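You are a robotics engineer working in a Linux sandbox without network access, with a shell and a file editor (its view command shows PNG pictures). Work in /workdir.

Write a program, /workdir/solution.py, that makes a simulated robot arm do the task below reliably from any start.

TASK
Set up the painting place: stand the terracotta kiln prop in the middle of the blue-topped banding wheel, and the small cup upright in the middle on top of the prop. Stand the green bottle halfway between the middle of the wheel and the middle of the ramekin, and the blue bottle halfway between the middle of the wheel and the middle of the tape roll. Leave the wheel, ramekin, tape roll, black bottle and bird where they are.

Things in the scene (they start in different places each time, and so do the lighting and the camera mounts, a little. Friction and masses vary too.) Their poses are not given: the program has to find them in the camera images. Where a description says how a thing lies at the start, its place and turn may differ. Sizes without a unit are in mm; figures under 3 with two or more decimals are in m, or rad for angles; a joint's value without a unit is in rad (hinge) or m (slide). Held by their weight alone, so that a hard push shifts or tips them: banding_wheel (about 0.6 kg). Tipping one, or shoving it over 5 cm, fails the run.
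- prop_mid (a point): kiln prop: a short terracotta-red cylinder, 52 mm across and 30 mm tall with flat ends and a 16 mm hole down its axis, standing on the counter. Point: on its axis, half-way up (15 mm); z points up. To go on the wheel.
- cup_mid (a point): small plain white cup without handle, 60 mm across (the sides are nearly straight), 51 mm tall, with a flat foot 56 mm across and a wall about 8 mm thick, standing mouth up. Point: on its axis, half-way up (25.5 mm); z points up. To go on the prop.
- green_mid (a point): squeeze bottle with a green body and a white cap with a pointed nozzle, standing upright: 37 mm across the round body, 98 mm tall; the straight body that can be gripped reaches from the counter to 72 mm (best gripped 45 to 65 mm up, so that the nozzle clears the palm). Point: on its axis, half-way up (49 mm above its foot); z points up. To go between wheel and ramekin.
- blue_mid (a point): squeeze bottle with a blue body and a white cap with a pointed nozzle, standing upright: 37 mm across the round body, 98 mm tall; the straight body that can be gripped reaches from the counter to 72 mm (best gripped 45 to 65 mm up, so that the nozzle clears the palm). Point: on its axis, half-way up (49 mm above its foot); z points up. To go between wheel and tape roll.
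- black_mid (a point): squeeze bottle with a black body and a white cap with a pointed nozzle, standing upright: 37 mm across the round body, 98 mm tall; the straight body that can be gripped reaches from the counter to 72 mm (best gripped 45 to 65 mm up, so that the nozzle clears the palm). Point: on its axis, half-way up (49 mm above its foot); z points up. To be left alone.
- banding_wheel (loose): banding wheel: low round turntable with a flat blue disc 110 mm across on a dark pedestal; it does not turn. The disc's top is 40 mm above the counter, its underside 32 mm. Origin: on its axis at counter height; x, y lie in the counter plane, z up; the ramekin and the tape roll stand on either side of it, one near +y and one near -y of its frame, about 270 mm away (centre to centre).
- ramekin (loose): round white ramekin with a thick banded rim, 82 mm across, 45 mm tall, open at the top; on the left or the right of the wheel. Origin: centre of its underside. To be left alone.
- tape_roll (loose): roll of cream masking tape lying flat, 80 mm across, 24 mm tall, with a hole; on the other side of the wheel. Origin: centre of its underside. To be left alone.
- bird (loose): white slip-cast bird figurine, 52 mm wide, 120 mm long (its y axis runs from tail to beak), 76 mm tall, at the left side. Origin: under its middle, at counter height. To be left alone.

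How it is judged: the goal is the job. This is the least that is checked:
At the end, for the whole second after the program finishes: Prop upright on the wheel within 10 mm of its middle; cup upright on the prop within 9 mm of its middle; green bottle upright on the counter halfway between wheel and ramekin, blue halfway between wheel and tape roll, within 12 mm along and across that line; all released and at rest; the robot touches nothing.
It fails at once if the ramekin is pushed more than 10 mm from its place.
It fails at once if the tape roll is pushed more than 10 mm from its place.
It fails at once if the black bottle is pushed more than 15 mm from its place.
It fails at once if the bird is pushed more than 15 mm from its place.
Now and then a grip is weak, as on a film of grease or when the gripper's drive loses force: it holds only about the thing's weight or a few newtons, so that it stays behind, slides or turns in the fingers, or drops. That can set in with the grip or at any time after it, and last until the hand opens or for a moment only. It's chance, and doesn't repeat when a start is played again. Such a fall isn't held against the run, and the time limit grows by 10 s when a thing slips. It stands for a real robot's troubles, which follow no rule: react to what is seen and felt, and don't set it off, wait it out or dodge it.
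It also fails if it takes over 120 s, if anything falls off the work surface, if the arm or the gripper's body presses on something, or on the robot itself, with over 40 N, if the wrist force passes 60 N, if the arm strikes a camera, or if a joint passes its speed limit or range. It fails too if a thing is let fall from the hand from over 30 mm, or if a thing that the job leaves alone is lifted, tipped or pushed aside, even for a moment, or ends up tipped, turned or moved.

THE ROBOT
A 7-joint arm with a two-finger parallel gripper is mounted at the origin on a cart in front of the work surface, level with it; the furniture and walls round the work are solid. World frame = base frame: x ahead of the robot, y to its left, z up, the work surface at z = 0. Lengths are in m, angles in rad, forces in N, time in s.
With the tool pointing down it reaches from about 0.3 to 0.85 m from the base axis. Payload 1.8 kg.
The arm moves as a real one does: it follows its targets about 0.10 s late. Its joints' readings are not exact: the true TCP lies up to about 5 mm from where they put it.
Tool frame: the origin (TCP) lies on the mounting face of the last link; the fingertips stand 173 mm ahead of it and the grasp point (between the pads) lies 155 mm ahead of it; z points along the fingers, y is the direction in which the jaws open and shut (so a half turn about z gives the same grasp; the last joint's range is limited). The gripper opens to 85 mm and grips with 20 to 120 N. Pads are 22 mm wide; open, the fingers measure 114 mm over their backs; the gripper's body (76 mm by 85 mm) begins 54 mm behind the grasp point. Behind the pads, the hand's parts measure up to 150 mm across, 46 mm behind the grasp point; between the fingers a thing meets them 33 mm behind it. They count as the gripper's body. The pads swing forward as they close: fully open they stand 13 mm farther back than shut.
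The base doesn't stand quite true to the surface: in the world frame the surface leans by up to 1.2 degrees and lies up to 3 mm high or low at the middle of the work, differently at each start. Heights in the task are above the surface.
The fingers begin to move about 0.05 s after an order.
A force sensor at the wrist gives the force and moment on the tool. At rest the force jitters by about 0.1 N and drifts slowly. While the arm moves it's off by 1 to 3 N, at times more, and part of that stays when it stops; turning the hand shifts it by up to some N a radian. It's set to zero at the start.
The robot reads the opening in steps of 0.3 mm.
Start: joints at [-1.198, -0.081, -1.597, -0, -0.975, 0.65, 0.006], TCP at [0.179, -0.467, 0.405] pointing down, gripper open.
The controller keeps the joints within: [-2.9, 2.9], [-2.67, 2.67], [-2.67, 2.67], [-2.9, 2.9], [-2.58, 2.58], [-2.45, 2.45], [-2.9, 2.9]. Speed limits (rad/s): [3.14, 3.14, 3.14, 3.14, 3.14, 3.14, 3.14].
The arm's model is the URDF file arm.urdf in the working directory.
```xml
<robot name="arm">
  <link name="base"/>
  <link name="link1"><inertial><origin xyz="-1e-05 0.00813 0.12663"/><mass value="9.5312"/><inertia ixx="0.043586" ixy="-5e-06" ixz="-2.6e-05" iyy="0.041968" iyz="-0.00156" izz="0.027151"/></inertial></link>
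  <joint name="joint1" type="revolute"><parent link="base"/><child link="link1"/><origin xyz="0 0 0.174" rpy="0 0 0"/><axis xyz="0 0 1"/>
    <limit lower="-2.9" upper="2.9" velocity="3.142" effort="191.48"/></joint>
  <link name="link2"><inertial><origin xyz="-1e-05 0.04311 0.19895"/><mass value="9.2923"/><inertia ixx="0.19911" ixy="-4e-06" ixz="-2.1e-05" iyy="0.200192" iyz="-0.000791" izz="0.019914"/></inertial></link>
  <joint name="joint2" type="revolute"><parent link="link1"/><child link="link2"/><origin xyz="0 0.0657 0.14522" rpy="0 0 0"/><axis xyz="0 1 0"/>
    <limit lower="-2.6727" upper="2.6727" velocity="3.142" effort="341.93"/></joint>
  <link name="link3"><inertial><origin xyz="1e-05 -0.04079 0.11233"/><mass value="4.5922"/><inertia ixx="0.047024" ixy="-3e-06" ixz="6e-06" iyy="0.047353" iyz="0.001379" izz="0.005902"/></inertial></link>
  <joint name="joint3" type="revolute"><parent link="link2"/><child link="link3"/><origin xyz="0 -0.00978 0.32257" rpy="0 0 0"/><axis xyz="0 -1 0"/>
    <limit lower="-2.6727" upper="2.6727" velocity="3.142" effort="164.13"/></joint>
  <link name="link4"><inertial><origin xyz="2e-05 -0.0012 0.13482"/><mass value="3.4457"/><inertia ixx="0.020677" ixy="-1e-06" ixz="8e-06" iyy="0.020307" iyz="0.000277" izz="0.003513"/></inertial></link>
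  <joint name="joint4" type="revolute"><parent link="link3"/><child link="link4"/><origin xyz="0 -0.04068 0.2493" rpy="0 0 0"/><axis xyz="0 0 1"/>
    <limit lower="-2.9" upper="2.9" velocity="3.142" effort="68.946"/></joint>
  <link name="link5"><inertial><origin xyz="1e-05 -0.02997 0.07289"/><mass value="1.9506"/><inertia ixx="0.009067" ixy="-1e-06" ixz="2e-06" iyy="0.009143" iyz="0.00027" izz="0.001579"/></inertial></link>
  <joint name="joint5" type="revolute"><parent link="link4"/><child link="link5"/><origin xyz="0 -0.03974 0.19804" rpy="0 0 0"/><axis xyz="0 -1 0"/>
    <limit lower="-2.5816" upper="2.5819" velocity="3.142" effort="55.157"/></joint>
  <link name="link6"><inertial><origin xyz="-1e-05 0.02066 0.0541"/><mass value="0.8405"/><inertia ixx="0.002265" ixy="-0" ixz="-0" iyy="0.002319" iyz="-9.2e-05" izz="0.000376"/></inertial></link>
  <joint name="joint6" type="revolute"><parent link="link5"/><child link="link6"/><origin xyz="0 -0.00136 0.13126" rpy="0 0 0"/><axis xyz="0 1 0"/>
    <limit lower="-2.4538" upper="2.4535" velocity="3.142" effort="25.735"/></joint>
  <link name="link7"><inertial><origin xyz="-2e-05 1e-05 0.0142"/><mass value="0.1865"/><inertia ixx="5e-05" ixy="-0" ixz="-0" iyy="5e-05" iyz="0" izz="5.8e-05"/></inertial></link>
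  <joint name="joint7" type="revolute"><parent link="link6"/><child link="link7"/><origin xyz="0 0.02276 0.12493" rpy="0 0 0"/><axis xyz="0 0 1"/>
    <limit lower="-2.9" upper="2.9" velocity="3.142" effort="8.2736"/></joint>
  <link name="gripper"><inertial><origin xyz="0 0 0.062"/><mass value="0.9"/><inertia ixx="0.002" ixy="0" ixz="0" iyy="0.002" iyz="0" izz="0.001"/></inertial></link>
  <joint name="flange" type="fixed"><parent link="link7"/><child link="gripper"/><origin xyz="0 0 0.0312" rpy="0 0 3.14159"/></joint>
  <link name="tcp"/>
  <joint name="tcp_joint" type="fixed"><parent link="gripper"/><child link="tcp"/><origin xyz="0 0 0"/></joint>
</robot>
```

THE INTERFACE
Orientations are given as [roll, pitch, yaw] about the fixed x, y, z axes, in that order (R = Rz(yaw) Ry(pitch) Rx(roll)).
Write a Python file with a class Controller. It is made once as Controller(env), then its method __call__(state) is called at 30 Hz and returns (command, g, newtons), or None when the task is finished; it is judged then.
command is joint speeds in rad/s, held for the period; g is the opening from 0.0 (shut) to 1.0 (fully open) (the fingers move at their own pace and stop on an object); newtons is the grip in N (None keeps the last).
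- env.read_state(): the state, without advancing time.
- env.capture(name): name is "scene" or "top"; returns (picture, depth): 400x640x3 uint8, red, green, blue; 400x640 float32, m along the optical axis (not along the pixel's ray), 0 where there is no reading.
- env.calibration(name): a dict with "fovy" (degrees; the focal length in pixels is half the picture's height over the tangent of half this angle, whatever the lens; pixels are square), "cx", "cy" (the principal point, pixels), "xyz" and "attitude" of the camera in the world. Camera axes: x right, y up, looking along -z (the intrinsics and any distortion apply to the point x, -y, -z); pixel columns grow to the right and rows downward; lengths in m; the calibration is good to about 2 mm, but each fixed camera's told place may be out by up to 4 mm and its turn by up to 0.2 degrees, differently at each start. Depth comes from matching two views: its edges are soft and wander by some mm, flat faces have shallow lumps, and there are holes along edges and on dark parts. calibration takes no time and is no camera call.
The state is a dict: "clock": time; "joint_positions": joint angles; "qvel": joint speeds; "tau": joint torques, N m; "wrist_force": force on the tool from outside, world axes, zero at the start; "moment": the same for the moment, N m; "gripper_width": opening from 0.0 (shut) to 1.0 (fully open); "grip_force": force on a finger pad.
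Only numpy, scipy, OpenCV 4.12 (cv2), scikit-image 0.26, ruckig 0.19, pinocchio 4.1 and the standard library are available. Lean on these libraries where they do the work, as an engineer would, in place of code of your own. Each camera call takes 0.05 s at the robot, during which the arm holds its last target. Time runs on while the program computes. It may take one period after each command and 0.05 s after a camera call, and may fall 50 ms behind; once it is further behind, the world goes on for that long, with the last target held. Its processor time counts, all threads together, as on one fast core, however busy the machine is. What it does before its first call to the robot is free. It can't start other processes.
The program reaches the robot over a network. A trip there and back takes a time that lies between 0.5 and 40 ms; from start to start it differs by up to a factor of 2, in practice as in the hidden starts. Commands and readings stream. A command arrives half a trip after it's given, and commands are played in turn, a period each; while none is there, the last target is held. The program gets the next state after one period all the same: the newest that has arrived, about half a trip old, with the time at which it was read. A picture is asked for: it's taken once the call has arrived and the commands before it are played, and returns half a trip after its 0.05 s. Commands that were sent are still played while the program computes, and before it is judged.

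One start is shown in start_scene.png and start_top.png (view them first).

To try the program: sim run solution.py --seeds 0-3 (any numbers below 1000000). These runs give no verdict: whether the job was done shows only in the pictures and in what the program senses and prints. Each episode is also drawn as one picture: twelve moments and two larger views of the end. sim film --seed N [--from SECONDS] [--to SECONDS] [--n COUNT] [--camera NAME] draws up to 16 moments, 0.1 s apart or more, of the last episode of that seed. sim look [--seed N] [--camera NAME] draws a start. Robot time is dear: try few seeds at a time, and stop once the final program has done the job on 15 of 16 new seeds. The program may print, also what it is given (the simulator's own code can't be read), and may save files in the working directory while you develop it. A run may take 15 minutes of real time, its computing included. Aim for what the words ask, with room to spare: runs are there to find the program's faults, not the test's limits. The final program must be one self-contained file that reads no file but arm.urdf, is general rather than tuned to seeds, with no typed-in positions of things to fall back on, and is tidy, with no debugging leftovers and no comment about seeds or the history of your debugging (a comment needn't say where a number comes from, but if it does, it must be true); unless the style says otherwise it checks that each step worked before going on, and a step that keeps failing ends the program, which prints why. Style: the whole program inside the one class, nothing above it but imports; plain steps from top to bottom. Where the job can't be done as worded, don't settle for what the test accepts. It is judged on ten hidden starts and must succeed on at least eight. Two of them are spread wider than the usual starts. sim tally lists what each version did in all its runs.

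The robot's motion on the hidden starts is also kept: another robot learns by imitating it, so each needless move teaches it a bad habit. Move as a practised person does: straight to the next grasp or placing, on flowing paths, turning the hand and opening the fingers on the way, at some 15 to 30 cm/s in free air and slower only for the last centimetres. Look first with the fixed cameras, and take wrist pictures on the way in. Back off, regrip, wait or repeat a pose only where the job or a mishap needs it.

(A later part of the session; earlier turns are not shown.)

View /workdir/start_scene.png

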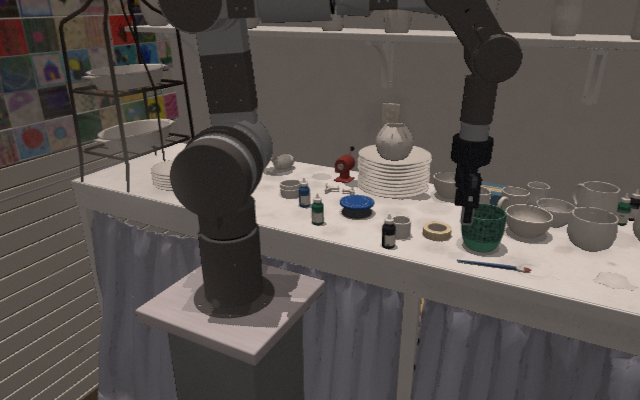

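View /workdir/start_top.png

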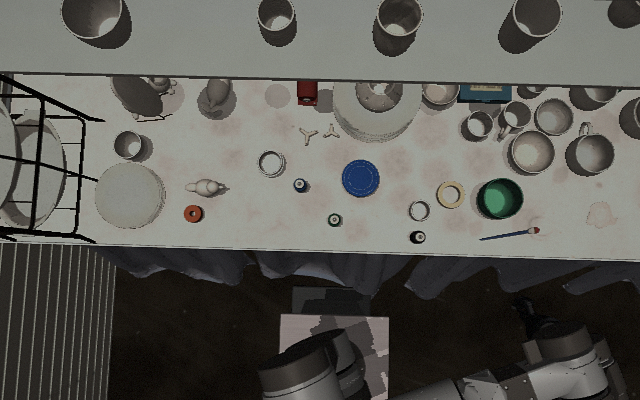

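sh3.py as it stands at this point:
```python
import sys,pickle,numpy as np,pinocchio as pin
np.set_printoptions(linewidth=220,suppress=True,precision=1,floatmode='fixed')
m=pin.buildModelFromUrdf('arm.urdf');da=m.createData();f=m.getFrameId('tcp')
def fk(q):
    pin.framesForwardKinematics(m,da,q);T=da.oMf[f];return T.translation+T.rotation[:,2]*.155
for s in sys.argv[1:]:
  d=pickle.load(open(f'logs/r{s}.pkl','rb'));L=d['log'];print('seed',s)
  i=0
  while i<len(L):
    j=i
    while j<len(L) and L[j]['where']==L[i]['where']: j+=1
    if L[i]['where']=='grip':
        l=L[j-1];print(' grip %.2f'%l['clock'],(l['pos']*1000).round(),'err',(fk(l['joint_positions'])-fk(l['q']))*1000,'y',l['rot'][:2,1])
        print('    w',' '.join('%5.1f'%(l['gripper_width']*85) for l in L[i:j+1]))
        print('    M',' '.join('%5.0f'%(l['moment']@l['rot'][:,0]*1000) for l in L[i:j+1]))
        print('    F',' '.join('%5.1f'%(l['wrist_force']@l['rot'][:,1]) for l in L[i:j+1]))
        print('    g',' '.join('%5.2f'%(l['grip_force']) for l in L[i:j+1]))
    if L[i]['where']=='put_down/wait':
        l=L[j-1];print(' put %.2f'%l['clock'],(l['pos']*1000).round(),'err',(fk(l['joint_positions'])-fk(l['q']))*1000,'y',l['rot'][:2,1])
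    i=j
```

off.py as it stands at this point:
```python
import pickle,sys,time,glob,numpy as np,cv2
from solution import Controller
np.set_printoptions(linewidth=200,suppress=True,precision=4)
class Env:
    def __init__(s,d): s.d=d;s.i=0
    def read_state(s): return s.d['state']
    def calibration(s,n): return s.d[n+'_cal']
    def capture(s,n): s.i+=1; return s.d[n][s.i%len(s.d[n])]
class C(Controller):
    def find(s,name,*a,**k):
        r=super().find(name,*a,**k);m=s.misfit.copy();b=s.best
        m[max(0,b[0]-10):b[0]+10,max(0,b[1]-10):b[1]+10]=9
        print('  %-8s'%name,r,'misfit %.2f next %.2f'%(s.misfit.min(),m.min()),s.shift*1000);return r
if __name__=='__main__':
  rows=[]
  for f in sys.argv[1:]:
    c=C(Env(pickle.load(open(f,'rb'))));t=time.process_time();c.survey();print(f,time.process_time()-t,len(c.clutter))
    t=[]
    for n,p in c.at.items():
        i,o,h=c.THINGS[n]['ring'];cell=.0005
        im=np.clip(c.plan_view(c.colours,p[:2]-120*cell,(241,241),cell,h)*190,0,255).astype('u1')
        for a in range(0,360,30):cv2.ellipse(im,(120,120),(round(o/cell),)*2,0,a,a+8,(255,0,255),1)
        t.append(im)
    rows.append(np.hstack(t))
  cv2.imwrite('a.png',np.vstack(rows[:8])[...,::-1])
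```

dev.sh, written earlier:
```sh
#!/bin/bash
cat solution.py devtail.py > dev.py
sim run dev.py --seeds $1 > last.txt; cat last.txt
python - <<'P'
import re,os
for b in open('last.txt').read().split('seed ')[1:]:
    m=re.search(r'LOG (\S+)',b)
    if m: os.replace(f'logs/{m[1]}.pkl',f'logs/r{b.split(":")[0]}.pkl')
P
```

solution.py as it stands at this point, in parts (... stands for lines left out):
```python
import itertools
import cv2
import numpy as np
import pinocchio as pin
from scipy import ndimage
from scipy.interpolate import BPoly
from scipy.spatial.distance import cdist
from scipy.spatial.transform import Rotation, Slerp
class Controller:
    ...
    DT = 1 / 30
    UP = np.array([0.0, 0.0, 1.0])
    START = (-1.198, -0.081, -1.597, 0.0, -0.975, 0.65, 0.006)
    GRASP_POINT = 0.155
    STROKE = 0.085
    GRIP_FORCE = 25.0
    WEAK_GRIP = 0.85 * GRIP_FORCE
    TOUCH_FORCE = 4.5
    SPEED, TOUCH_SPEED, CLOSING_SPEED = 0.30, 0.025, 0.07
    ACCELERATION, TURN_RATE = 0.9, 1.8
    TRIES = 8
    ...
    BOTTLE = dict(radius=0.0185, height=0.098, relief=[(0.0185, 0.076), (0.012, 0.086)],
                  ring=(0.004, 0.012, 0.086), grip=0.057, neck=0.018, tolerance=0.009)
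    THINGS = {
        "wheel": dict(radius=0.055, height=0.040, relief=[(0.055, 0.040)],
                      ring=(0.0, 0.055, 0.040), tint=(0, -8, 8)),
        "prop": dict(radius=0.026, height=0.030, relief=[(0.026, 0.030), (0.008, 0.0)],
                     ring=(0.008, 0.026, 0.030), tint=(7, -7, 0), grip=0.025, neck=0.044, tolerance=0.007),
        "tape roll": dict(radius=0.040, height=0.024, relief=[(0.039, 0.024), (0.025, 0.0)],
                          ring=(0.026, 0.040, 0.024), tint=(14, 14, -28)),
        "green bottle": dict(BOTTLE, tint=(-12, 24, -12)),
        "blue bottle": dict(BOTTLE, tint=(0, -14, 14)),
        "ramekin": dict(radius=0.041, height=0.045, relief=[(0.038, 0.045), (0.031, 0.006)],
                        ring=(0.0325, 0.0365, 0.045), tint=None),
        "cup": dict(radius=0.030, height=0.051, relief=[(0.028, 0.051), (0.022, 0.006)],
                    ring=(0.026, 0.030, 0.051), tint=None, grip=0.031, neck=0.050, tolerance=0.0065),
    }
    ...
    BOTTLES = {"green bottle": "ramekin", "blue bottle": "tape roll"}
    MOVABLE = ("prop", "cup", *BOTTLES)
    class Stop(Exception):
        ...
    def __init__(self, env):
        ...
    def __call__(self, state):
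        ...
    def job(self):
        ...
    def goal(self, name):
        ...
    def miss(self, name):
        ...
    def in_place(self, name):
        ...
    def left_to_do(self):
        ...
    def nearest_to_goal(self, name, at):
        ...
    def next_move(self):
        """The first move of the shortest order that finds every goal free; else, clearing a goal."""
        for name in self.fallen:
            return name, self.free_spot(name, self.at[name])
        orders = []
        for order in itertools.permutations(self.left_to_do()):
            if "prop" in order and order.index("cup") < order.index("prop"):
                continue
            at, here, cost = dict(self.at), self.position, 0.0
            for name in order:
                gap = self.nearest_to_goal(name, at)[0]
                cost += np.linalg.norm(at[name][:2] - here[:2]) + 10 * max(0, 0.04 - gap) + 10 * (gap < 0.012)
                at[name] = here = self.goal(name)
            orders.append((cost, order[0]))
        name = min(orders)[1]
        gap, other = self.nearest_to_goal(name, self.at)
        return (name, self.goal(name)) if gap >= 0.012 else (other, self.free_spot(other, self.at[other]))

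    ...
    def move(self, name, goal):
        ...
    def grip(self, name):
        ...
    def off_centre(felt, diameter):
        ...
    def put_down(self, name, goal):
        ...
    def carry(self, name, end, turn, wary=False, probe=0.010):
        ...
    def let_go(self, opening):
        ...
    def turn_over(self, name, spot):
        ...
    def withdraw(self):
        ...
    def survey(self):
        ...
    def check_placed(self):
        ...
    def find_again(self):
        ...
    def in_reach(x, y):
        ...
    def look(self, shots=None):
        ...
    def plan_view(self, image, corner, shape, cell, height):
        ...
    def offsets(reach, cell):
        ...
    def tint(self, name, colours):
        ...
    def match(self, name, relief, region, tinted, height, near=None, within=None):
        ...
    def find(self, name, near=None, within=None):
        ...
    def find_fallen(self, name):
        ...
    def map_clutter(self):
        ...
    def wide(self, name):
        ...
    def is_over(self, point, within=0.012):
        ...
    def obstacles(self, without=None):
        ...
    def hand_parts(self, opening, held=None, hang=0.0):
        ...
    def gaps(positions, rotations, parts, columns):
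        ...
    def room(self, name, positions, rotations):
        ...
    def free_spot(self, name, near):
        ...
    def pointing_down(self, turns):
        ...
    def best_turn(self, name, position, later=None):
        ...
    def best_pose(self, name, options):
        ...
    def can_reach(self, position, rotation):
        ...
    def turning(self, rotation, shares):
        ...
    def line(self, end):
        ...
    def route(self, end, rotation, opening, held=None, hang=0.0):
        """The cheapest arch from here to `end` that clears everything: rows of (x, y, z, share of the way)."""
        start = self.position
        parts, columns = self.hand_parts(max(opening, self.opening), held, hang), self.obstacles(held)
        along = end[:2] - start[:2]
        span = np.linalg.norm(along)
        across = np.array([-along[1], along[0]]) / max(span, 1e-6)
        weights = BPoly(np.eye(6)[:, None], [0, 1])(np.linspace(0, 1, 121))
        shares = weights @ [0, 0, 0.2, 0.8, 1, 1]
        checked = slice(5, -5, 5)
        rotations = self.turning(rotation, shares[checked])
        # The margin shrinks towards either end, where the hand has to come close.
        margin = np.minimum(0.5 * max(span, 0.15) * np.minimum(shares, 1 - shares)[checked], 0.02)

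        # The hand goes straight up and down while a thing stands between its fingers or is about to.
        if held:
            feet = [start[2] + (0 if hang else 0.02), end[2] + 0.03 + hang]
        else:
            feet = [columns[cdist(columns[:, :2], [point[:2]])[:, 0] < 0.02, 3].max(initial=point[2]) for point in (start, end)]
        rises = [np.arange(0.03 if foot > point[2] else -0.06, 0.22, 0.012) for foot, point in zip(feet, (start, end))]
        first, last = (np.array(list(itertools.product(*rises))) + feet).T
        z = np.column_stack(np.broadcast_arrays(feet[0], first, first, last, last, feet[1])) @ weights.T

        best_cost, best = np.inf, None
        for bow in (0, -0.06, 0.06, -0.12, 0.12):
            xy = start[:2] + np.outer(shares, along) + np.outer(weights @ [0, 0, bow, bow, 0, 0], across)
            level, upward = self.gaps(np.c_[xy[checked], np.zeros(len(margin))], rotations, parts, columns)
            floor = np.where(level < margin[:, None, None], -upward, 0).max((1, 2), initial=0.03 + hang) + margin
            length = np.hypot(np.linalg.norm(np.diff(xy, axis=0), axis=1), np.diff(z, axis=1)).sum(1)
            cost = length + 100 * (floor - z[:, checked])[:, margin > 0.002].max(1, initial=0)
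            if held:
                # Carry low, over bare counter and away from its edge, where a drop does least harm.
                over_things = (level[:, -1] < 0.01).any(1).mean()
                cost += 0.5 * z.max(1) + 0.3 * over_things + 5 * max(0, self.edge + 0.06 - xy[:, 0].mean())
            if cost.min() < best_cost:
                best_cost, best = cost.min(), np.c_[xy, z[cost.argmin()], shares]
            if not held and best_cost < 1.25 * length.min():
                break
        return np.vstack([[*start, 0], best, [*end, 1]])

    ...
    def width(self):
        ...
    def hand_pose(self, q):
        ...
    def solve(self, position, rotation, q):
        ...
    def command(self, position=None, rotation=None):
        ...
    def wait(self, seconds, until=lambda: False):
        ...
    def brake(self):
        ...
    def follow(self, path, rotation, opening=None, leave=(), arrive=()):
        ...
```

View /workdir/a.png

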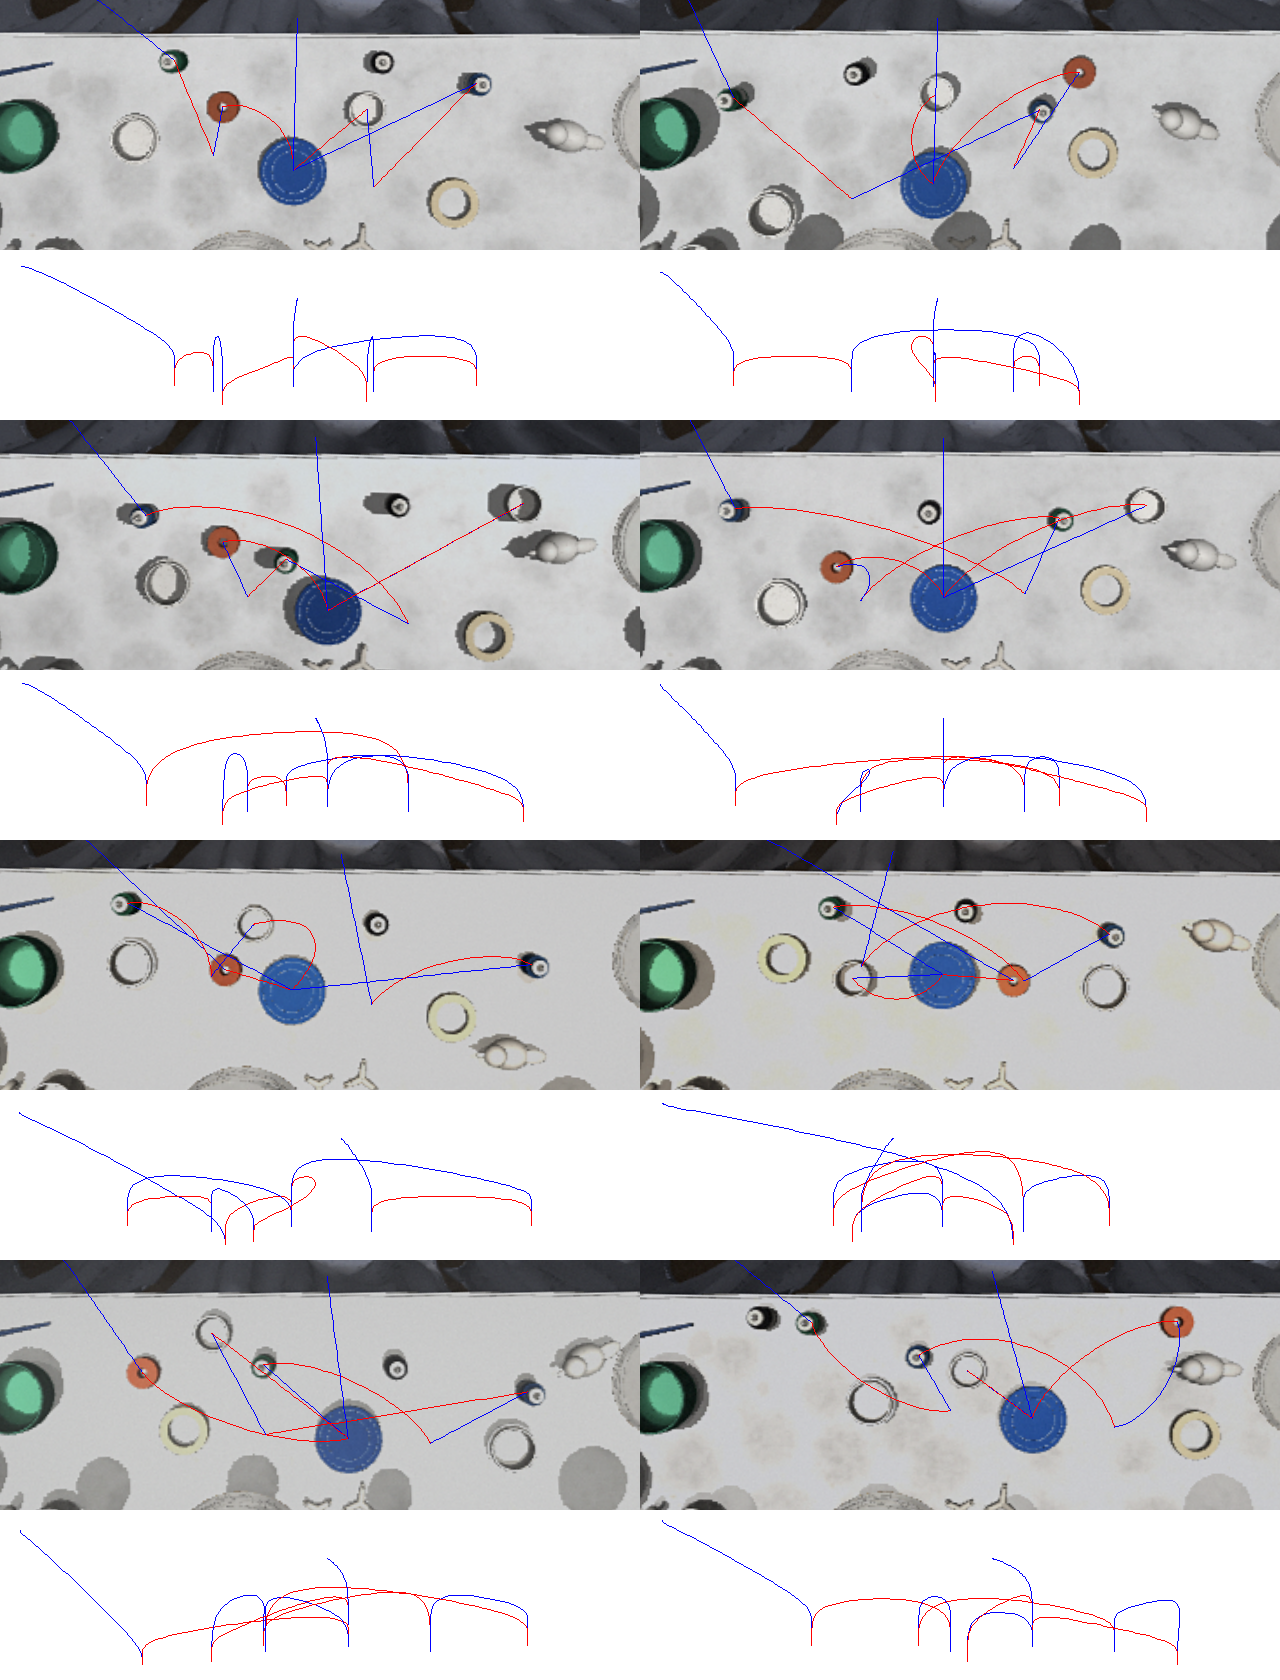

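```bash
cd /workdir; cat > rp.py <<'E'
def edit(*pairs,f='solution.py'):
    s=open(f).read()
    for a,b in zip(pairs[::2],pairs[1::2]):
        assert s.count(a)==1,(a,s.count(a));s=s.replace(a,b)
    open(f,'w').write(s)
E
python - <<'E'
from rp import edit
edit('''            cost = length + 100 * (floor''','''            cost = length + 0.4 * abs(bow) + 100 * (floor''',
'''                over_things = (level[:, -1] < 0.01).any(1).mean()
                cost += 0.5 * z.max(1) + 0.3 * over_things + 5''','''                over_things = (cdist(xy[checked], bystanders[:, :2]) < bystanders[:, 2] + 0.035).any(1).mean()
                cost += 0.5 * z.max(1) + span * over_things + 5''',
'''        best_cost, best = np.inf, None
''','''        bystanders = columns[cdist(columns[:, :2], [self.at["wheel"][:2]])[:, 0] > 0.02]
        best_cost, best = np.inf, None
''',
'''            at, here, cost = dict(self.at), self.position, 0.0
''','''            at, here = dict(self.at), self.position
            cost = 0.15 * order[::-1].index("cup") if "cup" in order else 0.0  # the stack is in the way once built
''')
E
python fake.py data/s?.pkl >/dev/null; time ./dev.sh 8-13
```

```text
seed 8: ran (22.85 s, 0.14 s of it while the program computed)
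  peaks (forces smoothed over 0.04 s; joint_speed as a share of its limit): {'wrist_N': 19.34, 'joint_speed': 0.3}
  printed:
    2.9 green bottle grip [ 0.376 -0.189  0.   ] shift [-4.4 -1.7] room 0.022
    5.5   carry down [0.546 0.104 0.057] dz -7.2 room 0.022
          see green bottle 0.36 [ 1. -7.]
    8.1 blue bottle grip [0.424 0.255 0.   ] shift [-1.9 -1.6] room 0.022
    11.0   carry down [ 0.574 -0.164  0.057] dz -4.0 room 0.022
          see blue bottle 0.72 [-1.5  5. ]
    13.6 prop grip [ 0.376 -0.275  0.   ] shift [3.3 2. ] room 0.022
    16.0   carry down [ 0.56  -0.029  0.065] dz -4.5 room 0.007
    18.0 cup grip [ 0.448 -0.003  0.   ] shift [-0.7 -0.6] room 0.022
    19.8   carry down [ 0.56  -0.029  0.101] dz -2.9 room 0.022
          see cup 0.95 [ 0.5 -0.5]
    Traceback (most recent call last):
      File "/workdir/dev.py", line 771, in __call__
        try: r = super().__call__(state)
                 ~~~~~~~~~~~~~~~~^^^^^^^
      File "/workdir/dev.py", line 76, in __call__
        return next(self.steps, None)
      File "/workdir/dev.py", line 98, in job
        self.find_again()
        ~~~~~~~~~~~~~~~^^
      File "/workdir/dev.py", line 372, in find_again
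        if name == "prop" and self.at["cup"][2] > self.goal("prop")[2]:
                              ~~~~~~~^^^^^^^
    KeyError: 'cup'
    
    LOG 0.3490_0.0644
seed 9: ran (22.82 s, 0.12 s of it while the program computed)
  peaks (forces smoothed over 0.04 s; joint_speed as a share of its limit): {'wrist_N': 17.93, 'joint_speed': 0.44}
  printed:
    3.0 prop grip [ 0.463 -0.174  0.   ] shift [-0.8 -0.3] room 0.022
    5.0   carry down [0.598 0.001 0.065] dz -3.9 room 0.008
          see prop 0.56 [ 4. -1.]
    7.9 blue bottle grip [0.429 0.27  0.   ] shift [ 0.7 -3.5] room 0.022
    10.8   carry down [ 0.612 -0.134  0.057] dz -3.2 room 0.015
          see blue bottle 0.47 [-2.  4.]
    13.6 green bottle grip [0.444 0.04  0.   ] shift [-0.6  3. ] room 0.022
    15.4   carry down [0.584 0.137 0.057] dz -3.1 room 0.022
    17.6 cup grip [0.504 0.176 0.   ] shift [ 0.  -0.2] room 0.022
    19.6   carry down [ 0.602 -0.     0.101] dz -2.9 room 0.022
          see cup 0.97 [ 0.  -0.5]
    Traceback (most recent call last):
      File "/workdir/dev.py", line 771, in __call__
        try: r = super().__call__(state)
                 ~~~~~~~~~~~~~~~~^^^^^^^
      File "/workdir/dev.py", line 76, in __call__
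        return next(self.steps, None)
      File "/workdir/dev.py", line 98, in job
        self.find_again()
        ~~~~~~~~~~~~~~~^^
      File "/workdir/dev.py", line 372, in find_again
        if name == "prop" and self.at["cup"][2] > self.goal("prop")[2]:
                              ~~~~~~~^^^^^^^
    KeyError: 'cup'
    
    LOG 0.3567_0.0597
seed 10: ran (22.59 s, 0.12 s of it while the program computed)
  peaks (forces smoothed over 0.04 s; joint_speed as a share of its limit): {'wrist_N': 17.38, 'joint_speed': 0.3}
  printed:
          survey cup 0.72
    3.1 green bottle grip [ 0.436 -0.144  0.   ] shift [-2.4 -0.9] room 0.022
    4.9   carry down [ 0.564 -0.154  0.057] dz -3.0 room 0.022
          see green bottle 0.47 [ 1.5 -0.5]
    7.8 blue bottle grip [0.436 0.127 0.   ] shift [-0.7 -0.3] room 0.022
    9.6   carry down [0.602 0.112 0.057] dz -3.2 room 0.022
          see blue bottle 0.38 [1.5 1. ]
    12.2 prop grip [0.428 0.01  0.   ] shift [-0.9 -0.4] room 0.022
    14.0   carry down [ 0.584 -0.021  0.065] dz -3.9 room 0.008
          see prop 0.43 [3.  0.5]
    16.9 cup grip [ 0.384 -0.319  0.   ] shift [-0.6 -0.2] room 0.022
    19.5   carry down [ 0.586 -0.02   0.101] dz -4.8 room 0.018
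          see cup 0.96 [ 4.  -1.5]
    Traceback (most recent call last):
      File "/workdir/dev.py", line 771, in __call__
        try: r = super().__call__(state)
                 ~~~~~~~~~~~~~~~~^^^^^^^
      File "/workdir/dev.py", line 76, in __call__
        return next(self.steps, None)
      File "/workdir/dev.py", line 98, in job
        self.find_again()
        ~~~~~~~~~~~~~~~^^
      File "/workdir/dev.py", line 372, in find_again
        if name == "prop" and self.at["cup"][2] > self.goal("prop")[2]:
                              ~~~~~~~^^^^^^^
    KeyError: 'cup'
    
    LOG 0.3732_0.0397
seed 11: ran (27.59 s, 0.13 s of it while the program computed)
  peaks (forces smoothed over 0.04 s; joint_speed as a share of its limit): {'wrist_N': 19.69, 'joint_speed': 0.31}
  printed:
    2.8 prop grip [ 0.44  -0.278  0.   ] shift [-11.2  -2.2] room 0.022
    2.8   carry weak [0.552 0.074 0.065] dz -39.4 room 0.022
    the grip on the prop is weak: setting it down
    3.1   carry down [ 0.429 -0.281  0.025] dz 0.0 room 0.022
    4.2 prop grip [ 0.44  -0.278  0.   ] shift [8.5 1.6] room 0.022
    6.8   carry down [0.552 0.074 0.065] dz -4.6 room 0.007
          see prop 0.38 [ -5.5 -10. ]
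    9.6 green bottle grip [ 0.401 -0.159  0.   ] shift [-7.2 -1.4] room 0.022
    12.3   carry down [0.576 0.208 0.057] dz -2.1 room 0.022
    14.6 prop grip [0.546 0.064 0.04 ] shift [-0.6 -0.1] room 0.016
    16.1   carry down [0.552 0.074 0.065] dz -3.8 room 0.008
    18.4 blue bottle grip [0.477 0.147 0.   ] shift [-0.7 -0.3] room 0.022
    20.5   carry down [ 0.528 -0.057  0.057] dz -2.8 room 0.022
          see green bottle 0.66 [ 1.5 -6.5]
          see prop 0.35 [ 0.5 -0.5]
    22.7 cup grip [ 0.446 -0.028  0.   ] shift [0.9 0.5] room 0.022
    24.6   carry down [0.552 0.074 0.101] dz -3.2 room 0.022
          see cup 0.88 [ 1.5 -0.5]
    Traceback (most recent call last):
      File "/workdir/dev.py", line 771, in __call__
        try: r = super().__call__(state)
                 ~~~~~~~~~~~~~~~~^^^^^^^
      File "/workdir/dev.py", line 76, in __call__
        return next(self.steps, None)
      File "/workdir/dev.py", line 98, in job
        self.find_again()
        ~~~~~~~~~~~~~~~^^
      File "/workdir/dev.py", line 372, in find_again
        if name == "prop" and self.at["cup"][2] > self.goal("prop")[2]:
                              ~~~~~~~^^^^^^^
    KeyError: 'cup'
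    
    LOG 0.3291_0.0631
seed 12: ran (24.85 s, 0.12 s of it while the program computed)
  peaks (forces smoothed over 0.04 s; joint_speed as a share of its limit): {'wrist_N': 18.41, 'joint_speed': 0.31}
  printed:
          survey tape roll 0.66
    3.4 blue bottle grip [ 0.499 -0.051  0.   ] shift [-0.6  3. ] room 0.022
    5.7   carry down [0.588 0.175 0.057] dz -4.3 room 0.017
          see blue bottle 0.44 [ 2. -4.]
    8.2 prop grip [0.429 0.222 0.   ] shift [ 0.9 -4.5] room 0.022
    10.2   carry down [0.571 0.043 0.065] dz -2.5 room 0.011
    12.5 green bottle grip [0.534 0.162 0.   ] shift [-0.3  1.5] room 0.020
    12.8   carry weak [ 0.555 -0.091  0.057] dz 9.8 room 0.020
    the grip on the green bottle is weak: setting it down
    13.2   carry down [0.534 0.163 0.057] dz 0.0 room 0.020
    14.3 green bottle grip [0.534 0.162 0.   ] shift [ 0.  -0.2] room 0.018
    16.5   carry down [ 0.555 -0.091  0.057] dz -2.5 room 0.022
          see green bottle 0.47 [0.  2.5]
          see prop 0.34 [-1.  3.]
    19.1 cup grip [ 0.411 -0.286  0.   ] shift [-0.7  3.7] room 0.022
    21.8   carry down [0.57  0.046 0.101] dz -4.5 room 0.019
          see cup 0.87 [ 1.5 -2.5]
    Traceback (most recent call last):
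      File "/workdir/dev.py", line 771, in __call__
        try: r = super().__call__(state)
                 ~~~~~~~~~~~~~~~~^^^^^^^
      File "/workdir/dev.py", line 76, in __call__
        return next(self.steps, None)
      File "/workdir/dev.py", line 98, in job
        self.find_again()
        ~~~~~~~~~~~~~~~^^
      File "/workdir/dev.py", line 372, in find_again
        if name == "prop" and self.at["cup"][2] > self.goal("prop")[2]:
                              ~~~~~~~^^^^^^^
    KeyError: 'cup'
    
    LOG 0.3239_0.0615
seed 13: ran (23.75 s, 0.14 s of it while the program computed)
  peaks (forces smoothed over 0.04 s; joint_speed as a share of its limit): {'wrist_N': 11.98, 'joint_speed': 0.3}
  printed:
    3.5 green bottle grip [ 0.483 -0.004  0.   ] shift [-2.3 -0.9] room 0.022
    5.1   carry down [0.546 0.006 0.057] dz -2.9 room 0.022
          see green bottle 0.35 [1. 0.]
    7.7 prop grip [0.527 0.259 0.   ] shift [-0.8 -0.3] room 0.022
    9.4   carry down [0.557 0.14  0.065] dz -2.5 room 0.011
          see prop 0.40 [1.5 2. ]
    12.8 blue bottle grip [ 0.369 -0.313  0.   ] shift [2.9 1.1] room 0.022
    16.3   carry down [0.569 0.275 0.057] dz -3.2 room 0.022
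          see blue bottle 0.59 [ 2.5 -7.5]
    18.7 cup grip [0.386 0.226 0.   ] shift [-0.8 -0.3] room 0.022
    20.7   carry down [0.559 0.142 0.101] dz -3.3 room 0.021
          see cup 1.05 [1. 0.]
    Traceback (most recent call last):
      File "/workdir/dev.py", line 771, in __call__
        try: r = super().__call__(state)
                 ~~~~~~~~~~~~~~~~^^^^^^^
      File "/workdir/dev.py", line 76, in __call__
        return next(self.steps, None)
      File "/workdir/dev.py", line 98, in job
        self.find_again()
        ~~~~~~~~~~~~~~~^^
      File "/workdir/dev.py", line 372, in find_again
        if name == "prop" and self.at["cup"][2] > self.goal("prop")[2]:
                              ~~~~~~~^^^^^^^
    KeyError: 'cup'
    
    LOG 0.3811_0.0310
seed 8 drawn, picture: /workdir/pics/film_22_8.png
seed 9 drawn, picture: /workdir/pics/film_22_9.png
seed 10 drawn, picture: /workdir/pics/film_22_10.png
seed 11 drawn, picture: /workdir/pics/film_22_11.png
seed 12 drawn, picture: /workdir/pics/film_22_12.png
seed 13 drawn, picture: /workdir/pics/film_22_13.png
6 run

real	3m37.275s
user	0m0.087s
sys	0m0.033s
```

```bash
cd /workdir; cat > fit.py <<'E'
import pickle,sys,numpy as np
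np.set_printoptions(precision=2,suppress=True,linewidth=200)
seeds=sys.argv[1:];obs=[]
for k,s in enumerate(seeds):
    ev=pickle.load(open(f'logs/r{s}.pkl','rb'))['ev'];B=np.zeros(2);last={};seen=set()
    for e in ev:
        if e[0]=='grip':
            B=B+e[4][:2];y=e[3][:2,1];fresh=e[1] not in seen;seen.add(e[1])
            if fresh: obs.append((k,[(y,e[2][:2])],B@y,'t'))
            last[e[1]]=dict(p=e[2][:2],x=e[3][:2,0],B=B.copy(),ok=fresh)
        elif e[0]=='carry':
            l=last[e[1]];l['ok']&=e[4]=='down';l['g']=e[2][:2];l['xp']=e[3][:2,0]
        elif e[0]=='see' and e[1] in last and last[e[1]].get('ok') and 'g' in last[e[1]]:
            l=last.pop(e[1]);r=e[2][:2]-l['g']
            for d in np.eye(2):
                obs.append((k,[(d,l['g']),(-(d@l['xp'])*l['x'],l['p'])],d@r+d@l['B']-(d@l['xp'])*(l['B']@l['x']),'p'))
F=dict(rad=lambda p:p/np.linalg.norm(p),rad1=lambda p:p/np.linalg.norm(p)*(np.linalg.norm(p)-.5)*10,tan=lambda p:np.array([-p[1],p[0]])/np.linalg.norm(p),ys=lambda p:np.array([0,p[1]*10]),xs=lambda p:np.array([(p[0]-.5)*10,0]),cx=lambda p:np.array([1,0]),cy=lambda p:np.array([0,1]))
for names in ([],['rad'],['ys'],['rad','rad1'],['ys','xs'],['rad','rad1','tan'],['rad','rad1','ys'],['rad','rad1','cx','cy'],['ys','xs','cx','cy']):
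    n=len(names);A=[];b=[]
    for k,terms,v,_ in obs:
        a=np.zeros(n+2*len(seeds))
        for d,p in terms:
            a[:n]+=[d@F[f](p) for f in names];a[n+2*k:n+2*k+2]+=d
        A.append(a);b.append(v*1000)
    A=np.array(A);b=np.array(b);R=np.eye(A.shape[1])[n:]*.3
    x=np.linalg.lstsq(np.vstack([A,R]),np.r_[b,np.zeros(len(R))],rcond=None)[0];r=A@x-b
    print(dict(zip(names,x[:n].round(1).tolist())),'rms %.2f max %.1f'%(r.std(),abs(r).max()),'per-start rms %.1f'%np.sqrt((x[n:]**2).mean()))
print(x[n:].reshape(-1,2).T)
E
python fit.py 8 9 10 11 12 13; python sh3.py 11 | head -12
python - <<'E'
import pickle,numpy as np,cv2
from off import *
np.set_printoptions(precision=0)
t=[]
for s in range(8,14):
    d=pickle.load(open(f'logs/r{s}.pkl','rb'));c=Controller(Env(d));c.survey();c.look([d['shots'][-1][2]])
    p=[e for e in d['ev'] if e[0]=='see'][-1][2]
    h=c.plan_view(c.heights,p[:2]-.06,(121,121),.001,.121);r=np.hypot(*c.offsets(.06,.001))*1000
    print(np.array([h[(r>=a)&(r<a+3)].mean() for a in range(0,48,3)])*1000)
    t.append(np.vstack([cv2.applyColorMap(np.clip(h/.13*255,0,255).astype('u1'),cv2.COLORMAP_TURBO),np.clip(c.plan_view(c.colours,p[:2]-.06,(121,121),.001,.121)*200,0,255).astype('u1')[...,::-1]]))
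cv2.imwrite('a.png',cv2.resize(np.hstack(t),None,fx=2,fy=2))
E
```

View /workdir/a.png

```text
{} rms 2.11 max 7.1 per-start rms 3.5
{'rad': -5.9} rms 1.27 max 4.4 per-start rms 2.7
{'ys': -1.3} rms 1.19 max 3.5 per-start rms 3.5
{'rad': -6.2, 'rad1': 1.1} rms 1.20 max 4.3 per-start rms 2.7
{'ys': -1.2, 'xs': 0.7} rms 1.14 max 3.2 per-start rms 3.4
{'rad': -6.0, 'rad1': 0.9, 'tan': -2.2} rms 1.02 max 3.3 per-start rms 2.9
{'rad': -2.6, 'rad1': 1.0, 'ys': -0.8} rms 1.14 max 3.8 per-start rms 2.8
{'rad': -6.3, 'rad1': 1.1, 'cx': 1.2, 'cy': 0.6} rms 1.20 max 4.3 per-start rms 2.5
{'ys': -1.3, 'xs': 0.6, 'cx': -4.0, 'cy': -0.0} rms 1.14 max 3.2 per-start rms 2.4
[[-1.16  4.19  0.82 -6.4  -0.13  2.69]
 [-1.04 -0.29  0.32 -0.68  0.66  1.03]]
seed 11
[75. 76. 77. 77. 78. 80. 84. 90. 94. 89. 73. 58. 46. 36. 30. 25.]
[79. 80. 80. 79. 79. 81. 84. 89. 92. 88. 74. 58. 44. 33. 26. 21.]
[74. 74. 73. 74. 75. 77. 80. 85. 86. 79. 68. 52. 39. 30. 25. 22.]
[77. 76. 76. 77. 77. 78. 83. 90. 93. 87. 73. 58. 45. 36. 29. 25.]
[75. 74. 75. 75. 76. 79. 82. 83. 81. 75. 67. 57. 46. 37. 30. 24.]
[74. 75. 76. 76. 77. 77. 81. 86. 90. 87. 76. 62. 46. 35. 29. 25.]
```

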